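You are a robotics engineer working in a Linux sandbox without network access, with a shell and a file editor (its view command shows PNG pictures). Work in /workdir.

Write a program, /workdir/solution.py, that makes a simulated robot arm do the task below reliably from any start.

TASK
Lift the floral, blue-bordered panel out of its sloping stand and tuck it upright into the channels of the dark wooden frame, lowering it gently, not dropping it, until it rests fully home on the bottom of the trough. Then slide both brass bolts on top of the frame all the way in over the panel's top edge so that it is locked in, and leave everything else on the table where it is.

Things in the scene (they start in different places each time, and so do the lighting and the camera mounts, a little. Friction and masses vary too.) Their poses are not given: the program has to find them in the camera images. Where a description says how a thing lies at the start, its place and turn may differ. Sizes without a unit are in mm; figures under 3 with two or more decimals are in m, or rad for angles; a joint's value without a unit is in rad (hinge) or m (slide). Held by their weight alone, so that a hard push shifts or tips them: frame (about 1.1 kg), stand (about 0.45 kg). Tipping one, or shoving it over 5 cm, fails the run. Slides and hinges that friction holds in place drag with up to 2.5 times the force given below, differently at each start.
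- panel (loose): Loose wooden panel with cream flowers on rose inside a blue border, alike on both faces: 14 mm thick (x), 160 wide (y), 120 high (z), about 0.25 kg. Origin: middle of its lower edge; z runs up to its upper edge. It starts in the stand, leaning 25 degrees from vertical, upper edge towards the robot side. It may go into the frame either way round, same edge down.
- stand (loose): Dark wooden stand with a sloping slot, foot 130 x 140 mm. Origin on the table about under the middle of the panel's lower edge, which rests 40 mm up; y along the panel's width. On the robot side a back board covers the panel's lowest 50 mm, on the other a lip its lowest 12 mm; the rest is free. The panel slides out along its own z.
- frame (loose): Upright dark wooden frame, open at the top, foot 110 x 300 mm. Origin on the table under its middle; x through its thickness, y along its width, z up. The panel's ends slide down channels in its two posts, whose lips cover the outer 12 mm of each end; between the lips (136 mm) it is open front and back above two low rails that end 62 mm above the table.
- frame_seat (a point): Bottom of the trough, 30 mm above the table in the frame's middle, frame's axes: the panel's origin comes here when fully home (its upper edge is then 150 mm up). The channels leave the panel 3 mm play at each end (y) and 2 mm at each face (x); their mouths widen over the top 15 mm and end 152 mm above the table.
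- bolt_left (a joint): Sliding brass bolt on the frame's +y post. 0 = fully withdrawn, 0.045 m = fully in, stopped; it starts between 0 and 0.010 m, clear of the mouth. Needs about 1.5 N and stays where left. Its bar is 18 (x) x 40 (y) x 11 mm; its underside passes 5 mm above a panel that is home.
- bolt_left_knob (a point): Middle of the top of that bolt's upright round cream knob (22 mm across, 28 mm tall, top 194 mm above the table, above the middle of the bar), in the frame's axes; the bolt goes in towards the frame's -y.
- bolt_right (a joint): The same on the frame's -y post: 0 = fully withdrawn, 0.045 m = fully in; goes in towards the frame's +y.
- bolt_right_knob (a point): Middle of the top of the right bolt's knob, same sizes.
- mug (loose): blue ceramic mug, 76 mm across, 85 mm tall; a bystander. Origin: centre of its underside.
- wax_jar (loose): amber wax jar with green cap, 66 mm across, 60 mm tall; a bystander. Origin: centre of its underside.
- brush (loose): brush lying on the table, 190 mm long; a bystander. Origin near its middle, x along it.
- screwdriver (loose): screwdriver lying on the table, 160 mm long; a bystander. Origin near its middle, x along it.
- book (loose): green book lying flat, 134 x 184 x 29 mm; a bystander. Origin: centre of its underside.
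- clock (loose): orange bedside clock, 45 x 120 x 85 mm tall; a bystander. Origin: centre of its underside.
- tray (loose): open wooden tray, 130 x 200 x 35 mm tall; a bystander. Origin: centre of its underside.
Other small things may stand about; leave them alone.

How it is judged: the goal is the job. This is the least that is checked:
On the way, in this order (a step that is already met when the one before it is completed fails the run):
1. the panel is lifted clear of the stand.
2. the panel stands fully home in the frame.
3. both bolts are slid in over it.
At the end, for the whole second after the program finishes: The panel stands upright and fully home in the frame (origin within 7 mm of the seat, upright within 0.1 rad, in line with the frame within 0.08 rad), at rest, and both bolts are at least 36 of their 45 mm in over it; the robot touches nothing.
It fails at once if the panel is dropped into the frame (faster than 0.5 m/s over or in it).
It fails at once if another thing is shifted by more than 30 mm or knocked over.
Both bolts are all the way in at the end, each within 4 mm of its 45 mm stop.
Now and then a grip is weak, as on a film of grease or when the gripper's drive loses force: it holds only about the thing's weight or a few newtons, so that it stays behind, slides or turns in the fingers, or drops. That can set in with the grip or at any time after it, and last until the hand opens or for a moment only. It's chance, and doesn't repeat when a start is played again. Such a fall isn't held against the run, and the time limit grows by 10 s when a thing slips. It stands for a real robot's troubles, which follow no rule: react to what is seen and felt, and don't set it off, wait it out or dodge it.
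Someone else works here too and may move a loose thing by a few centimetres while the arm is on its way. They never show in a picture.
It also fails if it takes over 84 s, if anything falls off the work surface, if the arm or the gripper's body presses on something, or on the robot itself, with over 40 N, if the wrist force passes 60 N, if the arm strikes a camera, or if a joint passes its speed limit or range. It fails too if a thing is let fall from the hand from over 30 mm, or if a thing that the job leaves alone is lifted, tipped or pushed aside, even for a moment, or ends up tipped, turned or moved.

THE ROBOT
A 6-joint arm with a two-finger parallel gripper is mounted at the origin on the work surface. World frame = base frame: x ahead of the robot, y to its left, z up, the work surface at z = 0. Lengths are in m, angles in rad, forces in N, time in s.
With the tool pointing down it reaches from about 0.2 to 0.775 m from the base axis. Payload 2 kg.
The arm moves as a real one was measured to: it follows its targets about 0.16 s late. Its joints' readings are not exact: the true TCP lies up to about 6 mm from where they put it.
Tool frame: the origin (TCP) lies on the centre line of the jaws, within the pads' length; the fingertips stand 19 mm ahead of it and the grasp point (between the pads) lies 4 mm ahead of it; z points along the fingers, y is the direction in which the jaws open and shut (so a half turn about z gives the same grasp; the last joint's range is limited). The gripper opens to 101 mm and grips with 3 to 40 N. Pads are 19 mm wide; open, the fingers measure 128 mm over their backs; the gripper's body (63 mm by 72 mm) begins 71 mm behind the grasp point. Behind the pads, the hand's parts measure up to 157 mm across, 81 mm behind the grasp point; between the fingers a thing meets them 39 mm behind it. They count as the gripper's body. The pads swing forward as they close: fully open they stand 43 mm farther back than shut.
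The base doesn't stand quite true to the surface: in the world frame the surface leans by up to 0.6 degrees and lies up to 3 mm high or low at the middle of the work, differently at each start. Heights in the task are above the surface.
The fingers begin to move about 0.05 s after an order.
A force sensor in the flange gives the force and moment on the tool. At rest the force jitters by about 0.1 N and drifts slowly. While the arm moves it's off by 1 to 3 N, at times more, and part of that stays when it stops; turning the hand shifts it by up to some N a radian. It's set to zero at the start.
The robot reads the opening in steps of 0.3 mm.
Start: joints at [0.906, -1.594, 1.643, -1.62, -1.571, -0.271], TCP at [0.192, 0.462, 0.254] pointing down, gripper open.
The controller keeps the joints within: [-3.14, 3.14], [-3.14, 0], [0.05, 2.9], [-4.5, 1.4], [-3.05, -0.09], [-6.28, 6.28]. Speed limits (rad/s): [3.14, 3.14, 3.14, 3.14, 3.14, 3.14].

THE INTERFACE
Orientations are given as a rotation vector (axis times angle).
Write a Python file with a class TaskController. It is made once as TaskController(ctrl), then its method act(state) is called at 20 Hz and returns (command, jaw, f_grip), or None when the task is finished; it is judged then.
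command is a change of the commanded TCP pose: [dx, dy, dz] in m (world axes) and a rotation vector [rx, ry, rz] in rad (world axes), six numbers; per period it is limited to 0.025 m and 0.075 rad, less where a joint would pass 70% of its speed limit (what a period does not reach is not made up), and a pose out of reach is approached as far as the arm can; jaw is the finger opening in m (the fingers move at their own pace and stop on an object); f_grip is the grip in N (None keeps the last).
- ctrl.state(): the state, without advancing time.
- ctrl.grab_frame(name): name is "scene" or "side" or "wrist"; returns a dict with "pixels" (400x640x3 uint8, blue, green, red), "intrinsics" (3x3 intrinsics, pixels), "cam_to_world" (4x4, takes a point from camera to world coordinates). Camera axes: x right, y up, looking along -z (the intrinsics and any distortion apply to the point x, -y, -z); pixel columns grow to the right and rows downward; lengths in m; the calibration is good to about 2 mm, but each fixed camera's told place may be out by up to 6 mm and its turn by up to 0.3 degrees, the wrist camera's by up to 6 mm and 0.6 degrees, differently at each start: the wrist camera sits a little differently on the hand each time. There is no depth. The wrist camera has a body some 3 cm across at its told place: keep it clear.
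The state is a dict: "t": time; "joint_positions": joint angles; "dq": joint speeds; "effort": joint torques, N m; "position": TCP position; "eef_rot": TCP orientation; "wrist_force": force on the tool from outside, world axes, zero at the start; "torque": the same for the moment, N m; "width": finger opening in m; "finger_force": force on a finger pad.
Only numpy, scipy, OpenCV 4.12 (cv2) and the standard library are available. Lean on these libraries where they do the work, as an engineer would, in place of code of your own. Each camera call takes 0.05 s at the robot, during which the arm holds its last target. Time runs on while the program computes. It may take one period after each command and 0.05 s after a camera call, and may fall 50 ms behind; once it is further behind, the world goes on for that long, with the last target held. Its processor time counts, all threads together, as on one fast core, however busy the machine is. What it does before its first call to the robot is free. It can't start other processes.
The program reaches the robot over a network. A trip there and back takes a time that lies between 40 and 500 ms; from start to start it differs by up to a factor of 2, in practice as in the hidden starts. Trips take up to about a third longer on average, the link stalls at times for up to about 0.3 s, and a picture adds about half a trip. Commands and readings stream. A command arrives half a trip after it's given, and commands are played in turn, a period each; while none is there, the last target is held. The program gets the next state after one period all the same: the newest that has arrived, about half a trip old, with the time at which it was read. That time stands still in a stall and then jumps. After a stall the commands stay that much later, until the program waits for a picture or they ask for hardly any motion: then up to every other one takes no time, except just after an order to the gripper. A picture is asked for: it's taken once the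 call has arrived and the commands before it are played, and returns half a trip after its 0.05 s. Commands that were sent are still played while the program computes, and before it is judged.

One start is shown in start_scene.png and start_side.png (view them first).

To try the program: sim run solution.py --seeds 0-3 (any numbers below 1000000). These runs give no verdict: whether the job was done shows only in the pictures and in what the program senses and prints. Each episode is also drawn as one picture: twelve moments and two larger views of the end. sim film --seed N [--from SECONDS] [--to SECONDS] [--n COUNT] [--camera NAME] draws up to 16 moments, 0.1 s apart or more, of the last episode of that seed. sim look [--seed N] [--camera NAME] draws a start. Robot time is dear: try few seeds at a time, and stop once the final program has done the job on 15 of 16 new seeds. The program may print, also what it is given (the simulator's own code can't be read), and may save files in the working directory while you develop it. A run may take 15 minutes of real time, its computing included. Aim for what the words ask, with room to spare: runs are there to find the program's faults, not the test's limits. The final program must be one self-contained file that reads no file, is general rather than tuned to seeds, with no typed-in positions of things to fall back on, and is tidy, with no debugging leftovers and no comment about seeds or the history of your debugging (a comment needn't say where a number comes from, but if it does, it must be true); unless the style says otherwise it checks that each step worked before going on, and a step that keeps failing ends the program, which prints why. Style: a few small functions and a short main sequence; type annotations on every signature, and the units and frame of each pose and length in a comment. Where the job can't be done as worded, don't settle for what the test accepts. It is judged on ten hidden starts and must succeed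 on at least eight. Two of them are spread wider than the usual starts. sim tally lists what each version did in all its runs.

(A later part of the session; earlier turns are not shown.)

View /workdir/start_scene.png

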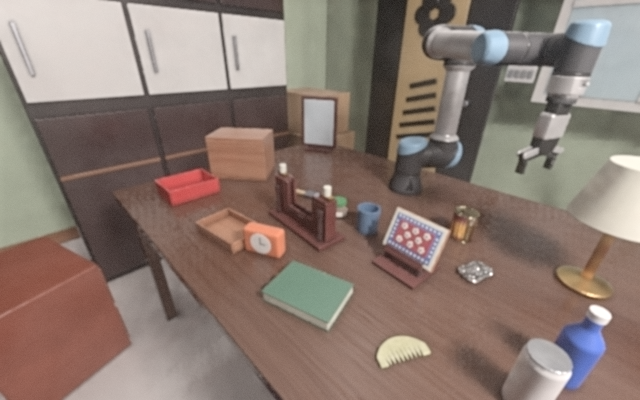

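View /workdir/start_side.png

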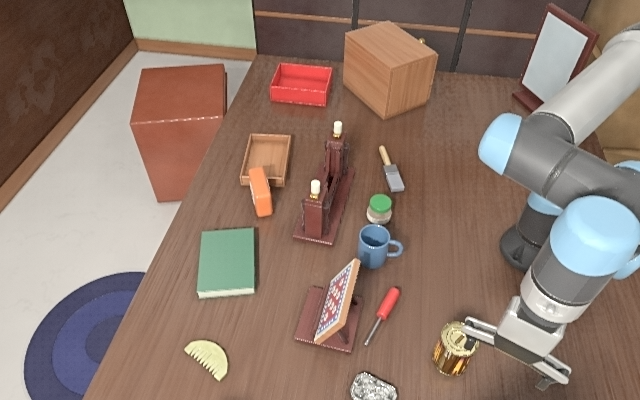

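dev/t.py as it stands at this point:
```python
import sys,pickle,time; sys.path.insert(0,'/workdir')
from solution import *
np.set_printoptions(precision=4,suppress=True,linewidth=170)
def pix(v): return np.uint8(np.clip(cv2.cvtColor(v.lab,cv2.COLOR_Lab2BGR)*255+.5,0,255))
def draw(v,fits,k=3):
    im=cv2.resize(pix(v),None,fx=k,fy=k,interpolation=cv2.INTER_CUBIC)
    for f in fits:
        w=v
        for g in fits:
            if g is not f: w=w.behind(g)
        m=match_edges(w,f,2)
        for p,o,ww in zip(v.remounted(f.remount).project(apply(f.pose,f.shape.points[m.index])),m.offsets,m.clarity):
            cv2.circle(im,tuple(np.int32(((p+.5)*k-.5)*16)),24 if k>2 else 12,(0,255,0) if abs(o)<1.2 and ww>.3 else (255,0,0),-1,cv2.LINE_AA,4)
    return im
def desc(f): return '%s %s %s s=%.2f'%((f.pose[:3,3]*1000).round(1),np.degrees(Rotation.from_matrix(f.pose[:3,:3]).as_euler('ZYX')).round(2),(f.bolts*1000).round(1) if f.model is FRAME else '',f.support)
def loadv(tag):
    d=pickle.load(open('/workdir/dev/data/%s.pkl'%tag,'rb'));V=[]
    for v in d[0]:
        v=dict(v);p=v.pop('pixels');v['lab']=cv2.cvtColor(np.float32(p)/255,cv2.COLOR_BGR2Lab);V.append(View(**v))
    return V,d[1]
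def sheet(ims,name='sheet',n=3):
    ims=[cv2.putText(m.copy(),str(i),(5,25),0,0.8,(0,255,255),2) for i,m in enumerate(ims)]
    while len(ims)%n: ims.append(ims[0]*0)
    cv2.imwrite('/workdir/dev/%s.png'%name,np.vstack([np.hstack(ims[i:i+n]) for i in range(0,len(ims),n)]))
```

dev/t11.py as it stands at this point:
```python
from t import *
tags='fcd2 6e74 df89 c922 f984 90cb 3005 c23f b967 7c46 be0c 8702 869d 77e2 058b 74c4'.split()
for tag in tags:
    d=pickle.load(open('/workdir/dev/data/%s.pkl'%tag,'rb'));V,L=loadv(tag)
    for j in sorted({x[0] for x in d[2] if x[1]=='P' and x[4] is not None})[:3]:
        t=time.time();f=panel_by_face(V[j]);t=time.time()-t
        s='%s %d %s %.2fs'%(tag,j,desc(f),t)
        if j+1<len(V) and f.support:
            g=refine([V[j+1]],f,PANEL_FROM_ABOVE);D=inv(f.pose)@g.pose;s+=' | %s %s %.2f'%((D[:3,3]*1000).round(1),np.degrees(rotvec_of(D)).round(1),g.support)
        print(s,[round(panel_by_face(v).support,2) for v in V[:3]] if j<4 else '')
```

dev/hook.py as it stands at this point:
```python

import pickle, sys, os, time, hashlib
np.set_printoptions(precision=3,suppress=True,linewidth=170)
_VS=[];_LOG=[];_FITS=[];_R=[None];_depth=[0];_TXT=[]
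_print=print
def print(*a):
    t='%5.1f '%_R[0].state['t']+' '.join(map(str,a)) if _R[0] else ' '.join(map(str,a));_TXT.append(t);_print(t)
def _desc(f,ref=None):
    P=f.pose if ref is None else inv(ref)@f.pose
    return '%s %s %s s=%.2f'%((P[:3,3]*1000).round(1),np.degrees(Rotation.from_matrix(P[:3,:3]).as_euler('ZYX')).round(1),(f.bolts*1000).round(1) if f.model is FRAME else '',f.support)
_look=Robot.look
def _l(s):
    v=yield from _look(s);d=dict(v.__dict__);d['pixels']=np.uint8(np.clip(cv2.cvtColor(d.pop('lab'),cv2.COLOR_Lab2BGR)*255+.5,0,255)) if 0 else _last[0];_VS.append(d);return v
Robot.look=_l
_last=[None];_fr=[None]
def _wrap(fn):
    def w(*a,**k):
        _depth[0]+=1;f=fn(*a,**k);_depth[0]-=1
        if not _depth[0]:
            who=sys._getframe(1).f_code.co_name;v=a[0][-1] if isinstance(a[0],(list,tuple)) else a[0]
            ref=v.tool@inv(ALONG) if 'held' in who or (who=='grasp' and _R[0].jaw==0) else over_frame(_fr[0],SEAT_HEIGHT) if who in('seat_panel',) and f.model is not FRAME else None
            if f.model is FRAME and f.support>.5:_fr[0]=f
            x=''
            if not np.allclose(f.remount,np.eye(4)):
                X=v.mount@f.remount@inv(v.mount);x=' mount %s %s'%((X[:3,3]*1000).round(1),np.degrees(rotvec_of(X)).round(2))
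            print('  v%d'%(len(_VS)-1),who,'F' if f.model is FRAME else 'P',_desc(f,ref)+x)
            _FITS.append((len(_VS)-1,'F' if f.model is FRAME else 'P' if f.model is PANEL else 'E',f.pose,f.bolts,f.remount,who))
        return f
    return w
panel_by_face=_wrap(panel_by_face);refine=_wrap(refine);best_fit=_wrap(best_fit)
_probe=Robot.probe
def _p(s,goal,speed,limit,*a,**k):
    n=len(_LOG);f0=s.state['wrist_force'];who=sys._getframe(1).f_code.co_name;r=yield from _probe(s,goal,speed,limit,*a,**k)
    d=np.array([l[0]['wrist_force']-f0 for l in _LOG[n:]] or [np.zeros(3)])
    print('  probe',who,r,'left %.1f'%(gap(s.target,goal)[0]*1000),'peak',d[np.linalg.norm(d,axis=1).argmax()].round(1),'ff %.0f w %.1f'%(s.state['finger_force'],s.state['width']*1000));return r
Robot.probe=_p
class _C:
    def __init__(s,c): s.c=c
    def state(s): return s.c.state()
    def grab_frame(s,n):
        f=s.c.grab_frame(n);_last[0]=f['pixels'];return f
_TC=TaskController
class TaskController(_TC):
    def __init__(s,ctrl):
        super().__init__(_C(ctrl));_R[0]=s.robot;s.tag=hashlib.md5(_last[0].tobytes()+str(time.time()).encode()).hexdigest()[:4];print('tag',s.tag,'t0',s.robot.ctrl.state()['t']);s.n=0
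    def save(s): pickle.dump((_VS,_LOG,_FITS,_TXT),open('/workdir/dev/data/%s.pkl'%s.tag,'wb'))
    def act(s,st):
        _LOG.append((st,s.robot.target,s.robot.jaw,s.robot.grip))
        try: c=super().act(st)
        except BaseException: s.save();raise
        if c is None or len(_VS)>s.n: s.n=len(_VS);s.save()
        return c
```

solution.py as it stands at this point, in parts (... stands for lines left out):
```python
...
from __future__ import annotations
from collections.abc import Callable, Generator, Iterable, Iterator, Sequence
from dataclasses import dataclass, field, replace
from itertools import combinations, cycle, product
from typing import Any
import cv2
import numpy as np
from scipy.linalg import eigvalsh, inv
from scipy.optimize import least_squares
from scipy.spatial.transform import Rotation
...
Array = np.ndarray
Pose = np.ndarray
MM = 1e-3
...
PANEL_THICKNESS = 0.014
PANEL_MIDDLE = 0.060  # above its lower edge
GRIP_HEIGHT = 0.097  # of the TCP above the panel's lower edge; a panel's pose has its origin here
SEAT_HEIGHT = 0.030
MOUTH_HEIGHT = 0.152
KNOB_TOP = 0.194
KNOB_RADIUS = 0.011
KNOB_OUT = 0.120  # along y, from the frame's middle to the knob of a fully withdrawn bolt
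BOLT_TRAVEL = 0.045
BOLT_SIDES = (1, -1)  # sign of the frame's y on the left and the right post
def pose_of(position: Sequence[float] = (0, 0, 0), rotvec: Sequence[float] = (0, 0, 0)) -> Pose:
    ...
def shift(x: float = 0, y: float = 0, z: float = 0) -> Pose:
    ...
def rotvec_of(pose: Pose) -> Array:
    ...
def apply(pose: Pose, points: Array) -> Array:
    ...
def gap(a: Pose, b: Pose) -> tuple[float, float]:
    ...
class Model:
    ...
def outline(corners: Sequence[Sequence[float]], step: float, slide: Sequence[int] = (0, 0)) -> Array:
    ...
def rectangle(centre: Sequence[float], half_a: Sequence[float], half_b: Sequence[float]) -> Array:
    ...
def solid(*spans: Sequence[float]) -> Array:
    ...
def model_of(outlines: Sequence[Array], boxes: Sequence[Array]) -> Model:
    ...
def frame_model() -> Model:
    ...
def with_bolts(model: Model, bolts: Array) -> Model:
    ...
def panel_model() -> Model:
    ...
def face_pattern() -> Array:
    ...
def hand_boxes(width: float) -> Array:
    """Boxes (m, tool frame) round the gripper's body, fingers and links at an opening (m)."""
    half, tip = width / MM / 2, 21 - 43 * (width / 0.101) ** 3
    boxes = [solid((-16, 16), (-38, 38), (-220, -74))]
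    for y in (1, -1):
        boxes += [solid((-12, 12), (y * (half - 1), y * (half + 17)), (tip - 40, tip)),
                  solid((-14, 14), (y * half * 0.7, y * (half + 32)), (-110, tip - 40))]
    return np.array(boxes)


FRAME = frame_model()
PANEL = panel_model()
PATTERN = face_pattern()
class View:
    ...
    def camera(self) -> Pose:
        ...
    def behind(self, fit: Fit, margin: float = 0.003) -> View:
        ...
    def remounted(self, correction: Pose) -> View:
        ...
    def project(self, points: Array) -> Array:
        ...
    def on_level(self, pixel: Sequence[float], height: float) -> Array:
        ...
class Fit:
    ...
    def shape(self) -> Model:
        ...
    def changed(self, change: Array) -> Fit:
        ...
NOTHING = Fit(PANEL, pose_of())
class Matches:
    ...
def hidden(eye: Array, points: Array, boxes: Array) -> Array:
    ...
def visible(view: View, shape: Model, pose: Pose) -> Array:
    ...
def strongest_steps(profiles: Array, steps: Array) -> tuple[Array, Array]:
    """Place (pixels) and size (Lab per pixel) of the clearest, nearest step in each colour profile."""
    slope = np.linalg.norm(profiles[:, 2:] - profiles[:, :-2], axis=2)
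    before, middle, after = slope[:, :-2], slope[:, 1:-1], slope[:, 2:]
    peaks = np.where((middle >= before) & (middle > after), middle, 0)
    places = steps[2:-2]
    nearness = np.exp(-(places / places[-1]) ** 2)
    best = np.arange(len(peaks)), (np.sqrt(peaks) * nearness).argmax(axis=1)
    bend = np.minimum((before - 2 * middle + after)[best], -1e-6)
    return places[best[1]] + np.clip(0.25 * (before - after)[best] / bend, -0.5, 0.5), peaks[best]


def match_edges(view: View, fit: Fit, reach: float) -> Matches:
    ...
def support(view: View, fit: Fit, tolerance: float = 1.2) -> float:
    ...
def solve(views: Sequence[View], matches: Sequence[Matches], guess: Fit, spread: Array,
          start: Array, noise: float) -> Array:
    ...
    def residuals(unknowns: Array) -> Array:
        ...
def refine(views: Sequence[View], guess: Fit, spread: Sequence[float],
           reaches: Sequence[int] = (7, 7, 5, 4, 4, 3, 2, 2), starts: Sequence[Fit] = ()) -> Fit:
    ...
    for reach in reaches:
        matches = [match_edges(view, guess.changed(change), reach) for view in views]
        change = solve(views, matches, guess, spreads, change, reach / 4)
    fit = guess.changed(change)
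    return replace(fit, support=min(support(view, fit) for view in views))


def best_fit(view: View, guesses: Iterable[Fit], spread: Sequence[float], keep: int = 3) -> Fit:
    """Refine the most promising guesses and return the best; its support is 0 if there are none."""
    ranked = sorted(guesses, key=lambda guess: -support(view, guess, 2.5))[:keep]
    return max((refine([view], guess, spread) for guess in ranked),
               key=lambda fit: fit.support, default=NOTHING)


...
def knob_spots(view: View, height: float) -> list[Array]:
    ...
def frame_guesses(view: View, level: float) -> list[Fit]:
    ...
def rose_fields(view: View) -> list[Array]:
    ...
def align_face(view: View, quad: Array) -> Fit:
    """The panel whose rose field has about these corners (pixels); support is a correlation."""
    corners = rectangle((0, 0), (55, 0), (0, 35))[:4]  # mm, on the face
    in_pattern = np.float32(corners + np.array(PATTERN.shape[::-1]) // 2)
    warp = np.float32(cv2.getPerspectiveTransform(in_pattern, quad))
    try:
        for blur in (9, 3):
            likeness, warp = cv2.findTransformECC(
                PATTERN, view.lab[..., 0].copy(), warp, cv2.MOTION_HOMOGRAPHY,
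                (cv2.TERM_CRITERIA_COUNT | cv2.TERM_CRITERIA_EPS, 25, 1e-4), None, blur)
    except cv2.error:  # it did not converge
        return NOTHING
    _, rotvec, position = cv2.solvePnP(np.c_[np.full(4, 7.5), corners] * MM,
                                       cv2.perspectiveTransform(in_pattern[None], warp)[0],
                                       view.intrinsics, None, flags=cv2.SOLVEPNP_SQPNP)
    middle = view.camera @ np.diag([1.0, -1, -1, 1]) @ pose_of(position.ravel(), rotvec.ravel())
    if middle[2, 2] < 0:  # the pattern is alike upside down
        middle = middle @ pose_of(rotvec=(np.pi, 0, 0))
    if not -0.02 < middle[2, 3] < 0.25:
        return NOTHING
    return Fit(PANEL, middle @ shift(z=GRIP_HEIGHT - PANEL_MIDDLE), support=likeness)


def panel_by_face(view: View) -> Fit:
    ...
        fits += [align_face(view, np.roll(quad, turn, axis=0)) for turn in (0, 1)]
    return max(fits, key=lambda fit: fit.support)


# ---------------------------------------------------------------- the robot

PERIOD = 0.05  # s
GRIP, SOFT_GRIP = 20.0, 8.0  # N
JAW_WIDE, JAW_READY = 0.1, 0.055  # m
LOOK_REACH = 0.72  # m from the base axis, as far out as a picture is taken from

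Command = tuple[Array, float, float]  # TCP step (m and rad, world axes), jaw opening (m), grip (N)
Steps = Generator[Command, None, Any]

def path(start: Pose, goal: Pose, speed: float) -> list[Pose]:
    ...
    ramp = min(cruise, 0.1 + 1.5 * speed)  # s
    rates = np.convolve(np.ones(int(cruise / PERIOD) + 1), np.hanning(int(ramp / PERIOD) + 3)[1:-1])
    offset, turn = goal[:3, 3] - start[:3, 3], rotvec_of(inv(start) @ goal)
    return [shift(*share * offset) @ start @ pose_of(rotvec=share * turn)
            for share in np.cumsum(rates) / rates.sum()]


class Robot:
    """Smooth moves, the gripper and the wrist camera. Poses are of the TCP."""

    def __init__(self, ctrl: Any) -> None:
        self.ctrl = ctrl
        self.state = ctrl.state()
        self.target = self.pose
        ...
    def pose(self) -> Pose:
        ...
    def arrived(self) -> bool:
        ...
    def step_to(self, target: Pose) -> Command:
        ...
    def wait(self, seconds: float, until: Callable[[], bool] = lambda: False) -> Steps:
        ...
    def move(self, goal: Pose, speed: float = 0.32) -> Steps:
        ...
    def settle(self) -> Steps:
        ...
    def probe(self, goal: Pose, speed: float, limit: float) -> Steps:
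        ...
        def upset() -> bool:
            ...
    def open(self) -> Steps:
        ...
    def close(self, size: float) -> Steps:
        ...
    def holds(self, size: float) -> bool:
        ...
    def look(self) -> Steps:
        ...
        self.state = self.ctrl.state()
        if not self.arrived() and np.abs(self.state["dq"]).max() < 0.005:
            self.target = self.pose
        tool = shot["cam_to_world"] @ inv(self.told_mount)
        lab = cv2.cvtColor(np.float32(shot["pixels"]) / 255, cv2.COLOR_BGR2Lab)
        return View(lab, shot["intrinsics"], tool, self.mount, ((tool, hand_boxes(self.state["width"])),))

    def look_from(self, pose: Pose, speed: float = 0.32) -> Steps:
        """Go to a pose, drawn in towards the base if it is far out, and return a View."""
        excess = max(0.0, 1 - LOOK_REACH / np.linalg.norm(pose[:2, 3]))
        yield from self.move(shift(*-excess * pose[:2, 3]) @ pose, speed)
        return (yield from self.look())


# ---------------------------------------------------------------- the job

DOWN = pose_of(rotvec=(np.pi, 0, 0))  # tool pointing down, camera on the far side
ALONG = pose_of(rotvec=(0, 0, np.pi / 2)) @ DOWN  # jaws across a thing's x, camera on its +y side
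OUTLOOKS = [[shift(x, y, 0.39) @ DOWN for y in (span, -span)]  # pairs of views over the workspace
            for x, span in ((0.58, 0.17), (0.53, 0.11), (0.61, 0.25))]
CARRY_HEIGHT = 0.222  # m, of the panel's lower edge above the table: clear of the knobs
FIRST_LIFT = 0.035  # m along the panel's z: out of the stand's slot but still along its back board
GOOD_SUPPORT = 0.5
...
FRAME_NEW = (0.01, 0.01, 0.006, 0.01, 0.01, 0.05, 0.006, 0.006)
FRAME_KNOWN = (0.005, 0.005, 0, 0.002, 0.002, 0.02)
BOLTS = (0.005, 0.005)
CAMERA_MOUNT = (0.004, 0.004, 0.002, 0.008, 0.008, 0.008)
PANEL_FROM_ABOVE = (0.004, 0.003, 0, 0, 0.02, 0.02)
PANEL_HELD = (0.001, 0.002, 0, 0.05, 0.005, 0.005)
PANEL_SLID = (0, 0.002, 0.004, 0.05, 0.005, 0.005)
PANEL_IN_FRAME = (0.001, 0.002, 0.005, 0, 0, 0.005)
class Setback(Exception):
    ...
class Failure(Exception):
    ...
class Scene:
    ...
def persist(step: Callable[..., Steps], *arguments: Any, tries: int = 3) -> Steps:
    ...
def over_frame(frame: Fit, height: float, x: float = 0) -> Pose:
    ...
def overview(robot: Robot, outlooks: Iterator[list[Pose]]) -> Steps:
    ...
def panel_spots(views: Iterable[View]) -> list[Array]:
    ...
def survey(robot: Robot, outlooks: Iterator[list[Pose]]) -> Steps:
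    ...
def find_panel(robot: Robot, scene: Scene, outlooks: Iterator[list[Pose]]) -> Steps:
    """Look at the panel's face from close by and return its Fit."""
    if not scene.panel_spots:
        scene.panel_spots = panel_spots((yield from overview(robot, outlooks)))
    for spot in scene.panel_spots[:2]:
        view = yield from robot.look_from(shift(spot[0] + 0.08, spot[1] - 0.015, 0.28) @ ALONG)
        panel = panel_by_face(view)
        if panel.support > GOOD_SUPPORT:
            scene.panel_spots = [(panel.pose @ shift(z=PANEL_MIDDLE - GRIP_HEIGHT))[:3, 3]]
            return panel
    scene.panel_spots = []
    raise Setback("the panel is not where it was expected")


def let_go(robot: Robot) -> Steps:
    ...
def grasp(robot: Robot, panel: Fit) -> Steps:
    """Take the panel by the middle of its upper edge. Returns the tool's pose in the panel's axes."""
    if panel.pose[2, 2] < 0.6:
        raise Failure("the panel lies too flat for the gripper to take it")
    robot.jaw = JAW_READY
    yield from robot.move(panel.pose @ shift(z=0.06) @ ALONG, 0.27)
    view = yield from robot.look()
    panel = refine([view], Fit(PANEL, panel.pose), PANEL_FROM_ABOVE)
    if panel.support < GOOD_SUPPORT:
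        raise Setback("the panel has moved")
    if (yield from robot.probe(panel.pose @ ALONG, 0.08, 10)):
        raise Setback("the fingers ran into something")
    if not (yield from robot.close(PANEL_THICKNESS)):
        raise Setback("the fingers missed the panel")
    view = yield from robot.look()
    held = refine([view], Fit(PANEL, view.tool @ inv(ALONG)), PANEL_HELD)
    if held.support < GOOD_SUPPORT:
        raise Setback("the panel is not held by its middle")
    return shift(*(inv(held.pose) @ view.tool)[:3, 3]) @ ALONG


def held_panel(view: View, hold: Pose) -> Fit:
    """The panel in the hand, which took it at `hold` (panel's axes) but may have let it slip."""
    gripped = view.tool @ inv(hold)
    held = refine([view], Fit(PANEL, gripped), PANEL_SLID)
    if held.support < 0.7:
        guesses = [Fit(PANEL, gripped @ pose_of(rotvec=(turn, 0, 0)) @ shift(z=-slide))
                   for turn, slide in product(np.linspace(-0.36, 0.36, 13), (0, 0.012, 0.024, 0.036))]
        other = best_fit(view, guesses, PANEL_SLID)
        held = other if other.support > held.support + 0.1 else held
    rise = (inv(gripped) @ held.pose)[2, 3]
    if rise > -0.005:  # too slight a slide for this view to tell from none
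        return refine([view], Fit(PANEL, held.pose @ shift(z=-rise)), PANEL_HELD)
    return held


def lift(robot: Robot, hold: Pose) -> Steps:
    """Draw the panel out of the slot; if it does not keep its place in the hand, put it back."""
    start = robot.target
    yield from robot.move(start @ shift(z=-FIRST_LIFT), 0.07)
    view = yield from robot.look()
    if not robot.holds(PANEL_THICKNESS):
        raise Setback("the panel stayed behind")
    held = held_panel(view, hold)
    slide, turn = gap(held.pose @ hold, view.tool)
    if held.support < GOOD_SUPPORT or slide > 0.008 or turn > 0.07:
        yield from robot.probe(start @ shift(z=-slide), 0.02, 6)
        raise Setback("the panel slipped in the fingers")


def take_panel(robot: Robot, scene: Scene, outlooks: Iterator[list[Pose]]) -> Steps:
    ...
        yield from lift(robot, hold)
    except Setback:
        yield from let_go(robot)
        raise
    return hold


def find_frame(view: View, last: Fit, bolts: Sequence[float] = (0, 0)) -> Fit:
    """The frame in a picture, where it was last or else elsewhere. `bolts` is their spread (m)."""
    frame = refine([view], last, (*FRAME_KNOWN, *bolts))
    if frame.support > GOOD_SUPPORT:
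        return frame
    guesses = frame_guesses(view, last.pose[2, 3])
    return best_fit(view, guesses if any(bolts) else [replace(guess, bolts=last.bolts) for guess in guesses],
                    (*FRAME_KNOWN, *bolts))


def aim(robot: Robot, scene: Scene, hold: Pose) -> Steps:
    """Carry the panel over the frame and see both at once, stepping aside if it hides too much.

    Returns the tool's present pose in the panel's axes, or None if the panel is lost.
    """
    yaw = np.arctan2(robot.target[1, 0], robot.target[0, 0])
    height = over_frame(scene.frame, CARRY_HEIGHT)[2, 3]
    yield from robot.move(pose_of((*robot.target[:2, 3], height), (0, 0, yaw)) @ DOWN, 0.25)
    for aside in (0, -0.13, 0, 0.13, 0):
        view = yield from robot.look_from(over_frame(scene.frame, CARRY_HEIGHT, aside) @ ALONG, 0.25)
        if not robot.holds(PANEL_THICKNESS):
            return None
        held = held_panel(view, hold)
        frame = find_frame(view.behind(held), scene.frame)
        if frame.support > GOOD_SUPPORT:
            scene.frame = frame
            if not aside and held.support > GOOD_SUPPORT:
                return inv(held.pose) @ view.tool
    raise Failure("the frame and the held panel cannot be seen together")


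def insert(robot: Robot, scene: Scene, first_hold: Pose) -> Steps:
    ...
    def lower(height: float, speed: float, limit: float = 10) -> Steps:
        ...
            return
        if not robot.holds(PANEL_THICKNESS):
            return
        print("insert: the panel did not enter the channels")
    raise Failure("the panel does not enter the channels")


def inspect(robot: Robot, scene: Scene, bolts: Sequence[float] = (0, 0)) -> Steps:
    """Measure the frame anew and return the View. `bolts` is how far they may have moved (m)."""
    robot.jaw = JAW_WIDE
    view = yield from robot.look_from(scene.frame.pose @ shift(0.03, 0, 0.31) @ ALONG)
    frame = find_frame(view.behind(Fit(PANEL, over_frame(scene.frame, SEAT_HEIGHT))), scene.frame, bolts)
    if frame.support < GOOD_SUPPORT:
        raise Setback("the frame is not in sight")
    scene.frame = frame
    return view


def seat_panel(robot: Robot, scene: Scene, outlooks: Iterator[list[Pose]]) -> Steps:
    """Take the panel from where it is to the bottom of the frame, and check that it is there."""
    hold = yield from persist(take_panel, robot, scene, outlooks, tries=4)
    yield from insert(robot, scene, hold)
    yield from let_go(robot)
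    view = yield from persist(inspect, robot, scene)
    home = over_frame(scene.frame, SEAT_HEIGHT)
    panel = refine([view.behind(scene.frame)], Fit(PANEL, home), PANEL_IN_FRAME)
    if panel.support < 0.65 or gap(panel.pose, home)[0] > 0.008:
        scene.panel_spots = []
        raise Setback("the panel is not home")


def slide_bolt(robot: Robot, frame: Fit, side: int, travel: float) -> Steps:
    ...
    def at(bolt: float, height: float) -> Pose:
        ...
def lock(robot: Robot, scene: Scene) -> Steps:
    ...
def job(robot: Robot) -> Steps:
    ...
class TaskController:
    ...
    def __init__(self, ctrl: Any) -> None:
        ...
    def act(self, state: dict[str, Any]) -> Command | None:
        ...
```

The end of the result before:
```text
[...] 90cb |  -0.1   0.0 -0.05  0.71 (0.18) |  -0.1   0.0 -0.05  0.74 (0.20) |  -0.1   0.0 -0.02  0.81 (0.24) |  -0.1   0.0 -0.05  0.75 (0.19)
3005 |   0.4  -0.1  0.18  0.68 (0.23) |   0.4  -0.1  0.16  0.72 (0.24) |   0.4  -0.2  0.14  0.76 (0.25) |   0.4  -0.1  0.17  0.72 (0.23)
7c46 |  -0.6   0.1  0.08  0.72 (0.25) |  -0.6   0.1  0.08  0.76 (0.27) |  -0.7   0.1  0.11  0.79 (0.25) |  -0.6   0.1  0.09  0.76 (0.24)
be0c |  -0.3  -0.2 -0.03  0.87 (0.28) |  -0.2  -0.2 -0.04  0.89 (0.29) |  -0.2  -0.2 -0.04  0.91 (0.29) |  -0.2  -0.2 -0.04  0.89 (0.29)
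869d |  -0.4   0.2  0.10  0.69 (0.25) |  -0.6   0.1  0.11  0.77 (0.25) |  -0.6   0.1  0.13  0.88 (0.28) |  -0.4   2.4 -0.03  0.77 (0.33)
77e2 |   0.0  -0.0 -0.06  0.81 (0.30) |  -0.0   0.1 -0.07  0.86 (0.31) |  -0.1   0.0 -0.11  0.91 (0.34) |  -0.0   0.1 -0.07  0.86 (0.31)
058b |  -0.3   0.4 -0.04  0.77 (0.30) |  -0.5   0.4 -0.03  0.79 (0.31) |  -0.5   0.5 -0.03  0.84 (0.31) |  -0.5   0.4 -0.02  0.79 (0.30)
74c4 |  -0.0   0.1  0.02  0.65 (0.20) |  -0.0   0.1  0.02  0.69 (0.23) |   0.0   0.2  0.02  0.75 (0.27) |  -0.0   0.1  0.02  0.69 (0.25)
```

```bash
cd /workdir; python3 - <<'E'
s=open('solution.py').read()
def rep(a,b):
    global s
    assert s.count(a)==1,a
    s=s.replace(a,b)
def between(a,b,new):
    global s
    i=s.index(a);j=s.index(b,i) if b else len(s)
    s=s[:i]+new+s[j:]
rep("    slope = np.linalg.norm(profiles[:, 2:] - profiles[:, :-2], axis=2)\n",
"    emphasis = (1, 3, 3)  # the frame differs from the table more in hue than in lightness\n    slope = np.linalg.norm((profiles[:, 2:] - profiles[:, :-2]) * emphasis, axis=2)\n")
rep('''    boxes = [solid((-16, 16), (-38, 38), (-220, -74))]
''','''    boxes = [solid((-16, 16), (-38, 38), (-220, -74)), solid((-9, 9), (-half, half), (-110, tip - 58))]
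''')
rep("np.c_[np.full(4, 7.5), corners] * MM","np.c_[np.full(4, 7.5), corners] * MM")
rep('''def best_fit(''','''def track(view: View, last: Fit, spread: Sequence[float]) -> Fit:
    """Fit a thing that is probably where it was; a wide search is only a second choice."""
    near = refine([view], last, spread, (3, 3, 2, 2))
    if near.support > 0.75:
        return near
    wide = refine([view], last, spread)
    return wide if wide.support > near.support + 0.05 else near


def best_fit(''')
rep("GRIP, SOFT_GRIP = 20.0, 8.0","GRIP, SOFT_GRIP = 17.0, 8.0")
rep("        if panel.support > GOOD_SUPPORT:\n            scene.panel_spots","        if panel.support > 0.7:\n            scene.panel_spots")
rep("    held = refine([view], Fit(PANEL, view.tool @ inv(ALONG)), PANEL_HELD)","    held = track(view, Fit(PANEL, view.tool @ inv(ALONG)), PANEL_HELD)")
rep("    held = refine([view], Fit(PANEL, gripped), PANEL_SLID)","    held = track(view, Fit(PANEL, gripped), PANEL_SLID)")
rep("return refine([view], Fit(PANEL, held.pose @ shift(z=-rise)), PANEL_HELD)","return track(view, Fit(PANEL, held.pose @ shift(z=-rise)), PANEL_HELD)")
rep("    frame = refine([view], last, (*FRAME_KNOWN, *bolts))","    frame = track(view, last, (*FRAME_KNOWN, *bolts))")
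between('def aim(','def inspect(','''def sight(robot: Robot, scene: Scene, first_hold: Pose) -> Steps:
    """See the held panel and the frame in one picture, and update the frame.

    Returns the tool's present pose in the panel's axes, or None if either is not seen.
    """
    view = yield from robot.look()
    if not robot.holds(PANEL_THICKNESS):
        return None
    held = held_panel(view, first_hold)
    frame = find_frame(view.behind(held), scene.frame)
    if frame.support < GOOD_SUPPORT:
        return None
    scene.frame = frame
    return inv(held.pose) @ view.tool if held.support > GOOD_SUPPORT else None


def lower(robot: Robot, frame: Fit, hold: Pose, height: float, speed: float, limit: float = 10) -> Steps:
    """Line the panel up with the frame and lower its edge to a height (m). Returns whether it was
    stopped by a force (N) or lost. `hold` is the tool in the panel's axes."""
    present = (inv(frame.pose) @ robot.target @ inv(hold))[2, 3] - GRIP_HEIGHT
    yield from robot.move(over_frame(frame, present) @ hold, 0.1)
    return (yield from robot.probe(over_frame(frame, height) @ hold, speed, limit))


def descend(robot: Robot, scene: Scene, first_hold: Pose) -> Steps:
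    """Take the panel from above the frame to its seat. Returns whether it is safe to let go."""
    for height, speed in ((MOUTH_HEIGHT + 0.010, 0.07), (MOUTH_HEIGHT - 0.020, 0.025)):
        hold = yield from sight(robot, scene, first_hold)
        if hold is None or (yield from lower(robot, scene.frame, hold, height, speed)):
            return False
    if (yield from lower(robot, scene.frame, hold, SEAT_HEIGHT + 0.012, 0.05)):
        return True
    robot.grip = SOFT_GRIP  # the fingers slide on the panel rather than ram it home
    if (yield from lower(robot, scene.frame, hold, SEAT_HEIGHT - 0.007, 0.01, limit=6)):
        return True
    view = yield from robot.look()  # nothing was felt: the grip is weak, or the frame is gone
    return track(view.behind(Fit(PANEL, view.tool @ inv(hold))), scene.frame, FRAME_KNOWN).support > 0.4


def insert(robot: Robot, scene: Scene, hold: Pose) -> Steps:
    """Carry the panel to the frame and lower it until it rests there or is lost."""
    for aside in (0, -0.13, -0.13, 0.13):
        robot.grip = GRIP
        yaw = np.arctan2(robot.target[1, 0], robot.target[0, 0])
        height = over_frame(scene.frame, CARRY_HEIGHT)[2, 3]
        yield from robot.move(pose_of((*robot.target[:2, 3], height), (0, 0, yaw)) @ DOWN, 0.25)
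        if aside:  # from here the hand hides neither knob, so a frame that was moved is found again
            print("insert: looking for the frame again")
            yield from robot.move(within_reach(over_frame(scene.frame, CARRY_HEIGHT, aside) @ ALONG), 0.25)
            yield from sight(robot, scene, hold)
        yield from robot.move(over_frame(scene.frame, CARRY_HEIGHT) @ ALONG, 0.25)
        if (yield from descend(robot, scene, hold)) or not robot.holds(PANEL_THICKNESS):
            return
    raise Failure("the panel does not enter the channels")


''')
between('    def look_from(','# ---------------------------------------------------------------- the job','''    def look_from(self, pose: Pose) -> Steps:
        """Go to a pose, or as near it as is comfortable, and return a View."""
        yield from self.move(within_reach(pose))
        return (yield from self.look())


''')
rep('''class Robot:''','''def within_reach(pose: Pose) -> Pose:
    """A pose to look from, drawn in towards the base axis if it is far out."""
    excess = max(0.0, 1 - LOOK_REACH / np.linalg.norm(pose[:2, 3]))
    return shift(*-excess * pose[:2, 3]) @ pose


class Robot:''')
rep('''    panel = refine([view.behind(scene.frame)], Fit(PANEL, home), PANEL_IN_FRAME)
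    if panel.support < 0.65 or gap(panel.pose, home)[0] > 0.008:
''','''    panel = refine([view.behind(scene.frame, 0)], Fit(PANEL, home), PANEL_IN_FRAME)
    if panel.support < 0.6 or gap(panel.pose, home)[0] > 0.008 or not shows_wood(view, panel):
''')
rep('''def seat_panel(''','''def shows_wood(view: View, panel: Fit) -> bool:
    """Whether the upper edge of a fitted panel has the yellow of its light wood."""
    top = 2 * PANEL_MIDDLE - GRIP_HEIGHT
    pixels = view.project(apply(panel.pose, np.linspace((0, -0.05, top), (0, 0.05, top), 9)))
    colours = cv2.remap(view.lab, np.float32(pixels[None]), None, cv2.INTER_NEAREST)[0]
    return bool(np.median(colours[:, 2] - colours[:, 1]) > 5)


def seat_panel(''')
open('solution.py','w').write(s)
E
cd dev; sed -i 's/^panel_by_face=_wrap/track=_wrap(track);panel_by_face=_wrap/' hook.py
sed -i "s/g=refine(\[V\[j+1\]\],f/w=replace(V[j+1],screens=((V[j+1].tool,hand_boxes(.055 if tags.index(tag)>7 else .045)),));g=refine([w],f/; s/,\[round(panel_by_face.*/)/" t11.py; OMP_NUM_THREADS=1 python3 t11.py
cat > t13.py <<'E'
from t import *
for tag in 'b967 7c46 be0c 869d 77e2 058b 74c4'.split():
    d=pickle.load(open('/workdir/dev/data/%s.pkl'%tag,'rb'));V,L=loadv(tag);print(tag)
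    hv=sorted({x[0] for x in d[2] if x[5]=='held_panel'})
    for j in sorted(set(hv+[x[0] for x in d[2] if x[5]=='grasp' and x[0]+1 in hv])):
        v=replace(V[j],screens=((V[j].tool,hand_boxes(.0134)),));G=v.tool@inv(ALONG)
        if j not in hv: h=track(v,Fit(PANEL,G),PANEL_HELD);hold=shift(*(inv(h.pose)@v.tool)[:3,3])@ALONG;r=h
        else: h=held_panel(v,hold);r=track(v,Fit(PANEL,v.tool@inv(hold)),PANEL_SLID)
        print('  ',j,desc(replace(h,pose=inv(G)@h.pose)),'z %.1f'%((inv(G)@r.pose)[2,3]*1000))
    j,_,p,b,r,w=[x for x in d[2] if x[5]=='find_frame' and x[0] not in hv and x[0]<=hv[-1]+1][-1];f=Fit(FRAME,p,b);v=V[j]
    g=refine([v.behind(f,0)],Fit(PANEL,over_frame(f,SEAT_HEIGHT)),PANEL_IN_FRAME)
    px=v.project(apply(g.pose,np.linspace((0,-.05,.023),(0,.05,.023),9)));print('   home',desc(replace(g,pose=inv(over_frame(f,SEAT_HEIGHT))@g.pose)),np.median(cv2.remap(v.lab,np.float32(px[None]),None,0)[0],axis=0))
V,L=loadv('p2');f=Fit(FRAME,pose_of((.5365,-.0888,.005),Rotation.from_euler('ZYX',[-12.39,-.34,.4],degrees=True).as_rotvec()),np.array([.0003,.0073]))
v=V[10].behind(Fit(PANEL,V[10].tool@inv(ALONG)));print(desc(track(v,f,FRAME_KNOWN)),[round(track(v,replace(f,pose=f.pose@shift(.025*np.cos(a),.025*np.sin(a))),FRAME_KNOWN).support,2) for a in np.arange(8)*np.pi/4])
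E
OMP_NUM_THREADS=1 python3 t13.py
```

```text
fcd2 3 [490.3 257.8 126.1] [-15.15 -24.28   0.16]  s=0.93 0.05s | [ 2.6  0.5 -0. ] [-0.   2.2 -0.3] 0.86
6e74 3 [530.4 284.3 125.3] [ -6.47 -24.76   0.51]  s=0.96 0.05s | [ 6.1  1.4 -0. ] [ 0.  -4.3  3.4] 0.62
df89 3 [ 537.3 -220.9  133.8] [ -9.13 -23.78  -0.33]  s=0.93 0.09s | [ 0.5  0.  -0. ] [ 0.  -1.4  0.1] 0.90
c922 3 [558.2 -51.3 129.9] [ 10.07 -24.61   0.22]  s=0.94 0.05s | [ 1.9 -0.7 -0. ] [-0.  -1.4  0. ] 0.90
c922 6 [558.1 -51.3 129.4] [  9.8  -25.15   0.15]  s=0.94 0.06s | [ 2.3 -0.2  0. ] [ 0.  -1.3  0. ] 0.83
f984 3 [515.4 176.1 128.2] [ -1.98 -24.18  -0.64]  s=0.91 0.05s | [ 2.8  1.  -0. ] [ 0.  -1.2 -0.4] 0.91
90cb 3 [666.9 -88.9 128. ] [  3.37 -24.26  -0.44]  s=0.94 0.05s | [1.8 0.2 0. ] [ 0.  -0.8  0.1] 0.91
3005 3 [457.5 -86.4 127.2] [ -6.3  -24.11  -0.44]  s=0.97 0.05s | [2.2 0.3 0. ] [-0.  -1.4  0.1] 0.91
c23f 6 [ 504.8 -174.9  126.4] [-26.2  -24.74   0.19]  s=0.92 0.07s | [ 2.6  0.3 -0. ] [ 0.  -0.9 -0.1] 0.91
c23f 9 [ 504.9 -173.7  126.1] [-26.18 -25.87   0.01]  s=0.92 0.05s | [2.6 0.3 0. ] [-0.  -1.1 -0.2] 0.91
c23f 12 [ 470.5 -120.     4.4] [156.04 -88.83  -1.67]  s=0.97 0.03s
b967 3 [ 504.4 -175.6  125.5] [-26.27 -25.27   0.52]  s=0.92 0.06s | [ 1.6  0.9 -0. ] [ 0.  -1.2 -0. ] 0.87
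7c46 3 [490.2 258.2 125.9] [-15.03 -24.35  -0.27]  s=0.92 0.05s | [2.7 0.9 0. ] [-0.   2.3 -0.4] 0.58
be0c 3 [515.4 176.  128.1] [ -1.99 -24.3   -0.67]  s=0.91 0.05s | [2.4 0.8 0. ] [-0.  -1.4 -0.3] 0.82
8702 3 [ 487.6 -182.9  124.5] [ 22.06 -24.05   0.2 ]  s=0.95 0.05s | [ 4.3 -0.9 -0. ] [ 0.  -0.8  0.6] 0.83
8702 5 [ 487.6 -182.8  124.2] [ 22.06 -24.19   0.2 ]  s=0.95 0.05s | [ 4.4 -0.9  0. ] [0.  0.3 0.2] 0.84
8702 7 [ 487.7 -182.8  124.3] [ 22.04 -24.11   0.22]  s=0.96 0.04s | [ 4.1 -0.9  0. ] [-0.   0.4  0.1] 0.84
869d 3 [ 518.5 -130.5  121.5] [ -3.96 -24.91  -0.2 ]  s=0.89 0.08s | [ 1.9 -1.9 -0. ] [-0.   1.9 -0.2] 0.56
77e2 3 [549.5 -29.  132.2] [ -9.66 -25.05  -0.7 ]  s=0.96 0.04s | [1.7 1.3 0. ] [ 0.  -1.3  0. ] 0.91
058b 3 [ 519.9 -119.8  130.3] [-31.1  -24.23  -0.35]  s=0.93 0.06s | [1.2 1.5 0. ] [ 0.  -1.6  0. ] 0.90
74c4 3 [ 451.5 -168.5  127.5] [ 10.65 -24.52  -0.65]  s=0.96 0.05s | [ 1.9  0.4 -0. ] [-0.  -1.6  0.2] 0.87
74c4 7 [ 451.6 -168.4  127.3] [ 10.6  -25.01  -0.77]  s=0.96 0.07s | [1.9 0.5 0. ] [ 0.  -1.5  0. ] 0.90
b967
   5 [ 0.1 -0.1  0. ] [-0.05 -0.36 -0.5 ]  s=0.89 z 0.0
   6 [ 0.1 -0.  -0. ] [-0.21 -0.42 -0.44]  s=0.84 z -0.7
   7 [ 0.2 -0.3 -0. ] [-0.2  -0.36  0.05]  s=0.85 z -1.5
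   8 [ 0.1 -0.  -0. ] [-0.19 -0.39 -0.35]  s=0.83 z -0.7
   9 [ 0.2 -0.4 -0. ] [-0.24 -0.39  0.06]  s=0.86 z -1.4
   home [-1.8  0.4  0.5] [-0.5  0.   0. ]  s=0.86 [69.5129 12.1094 24.2188]
7c46
   5 [ 0.4 -0.1 -0. ] [-0.36 -0.14 -0.36]  s=0.92 z -0.0
   6 [ 0.5 -0.1 -0. ] [-0.59 -0.16 -0.32]  s=0.94 z 2.4
   7 [ 0.6 -0.1 -0. ] [-0.47 -0.09 -0.18]  s=0.95 z 2.2
   home [-0.9  0.9  1. ] [-0.06  0.    0.  ]  s=0.85 [79.4922 10.7344 24.75  ]
be0c
   5 [ 0.5 -0.   0. ] [-0.24 -0.11 -0.2 ]  s=0.91 z 0.0
   6 [ 0.4 -0.  -0. ] [-0.5  -0.23 -0.15]  s=0.91 z 1.6
   7 [ 0.6 -0.1 -0. ] [-0.43 -0.24  0.02]  s=0.95 z 0.9
   home [-1.3 -0.5  1.3] [-0.31  0.   -0.  ]  s=0.93 [72.5037 12.0156 24.1875]
869d
   5 [-0.1 -0.   0. ] [-0.28 -0.53  0.06]  s=0.83 z 0.0
   6 [-0.4 -0.2 -0. ] [-0.64 -0.65  0.22]  s=0.78 z 3.6
   7 [-0.  -0.9 -0. ] [-0.43 -0.38  0.66]  s=0.94 z -1.1
   home [-0.6  0.8  1.8] [-1.01  0.    0.  ]  s=0.89 [67.2363 14.3594 28.4219]
77e2
   5 [0.4 0.4 0. ] [-0.23 -0.23  0.49]  s=0.91 z 0.0
   6 [ 0.4  0.4 -0. ] [-0.32 -0.3   0.52]  s=0.86 z 0.6
   7 [ 0.5  0.4 -0. ] [-0.41 -0.21  0.48]  s=0.90 z 0.4
   home [-1.2  0.3  3. ] [-0.09  0.   -0.  ]  s=0.95 [59.7107 13.75   24.5781]
058b
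   5 [ 0.3 -0.4 -0. ] [-0.29 -0.26  0.56]  s=0.89 z -0.0
   6 [ 0.2 -0.4 -0. ] [-0.58 -0.26  0.61]  s=0.89 z 4.4
   7 [ 0.2 -0.4 -0. ] [-0.62 -0.32  0.58]  s=0.89 z 4.4
   home [4.1 8.7 7.9] [-1.05  0.    0.  ]  s=0.73 [33.5876 10.1562  7.2344]
74c4
   5 [ 0.9 -0.3  0. ] [-0.2  -0.39 -0.12]  s=0.89 z 0.0
   6 [  0.9   0.7 -29.8] [-0.35 -0.35 -0.36]  s=0.88 z -29.8
   9 [ 0.8 -0.5 -0. ] [-0.23 -0.32 -0.03]  s=0.81 z -0.0
   10 [ 0.7 -0.5 -0. ] [-0.39 -0.37  0.06]  s=0.82 z 1.3
   11 [ 0.8 -0.8 -0. ] [-0.44 -0.39  0.3 ]  s=0.88 z 1.4
   home [-1.5 -1.6  2.3] [-0.22  0.   -0.  ]  s=0.86 [75.2747 11.2344 25.5625]
[538.3 -87.6   5. ] [-12.3   -0.37   0.43] [0.3 7.3] s=0.75 [0.16, 0.08, 0.25, 0.14, 0.13, 0.07, 0.08, 0.1]
```

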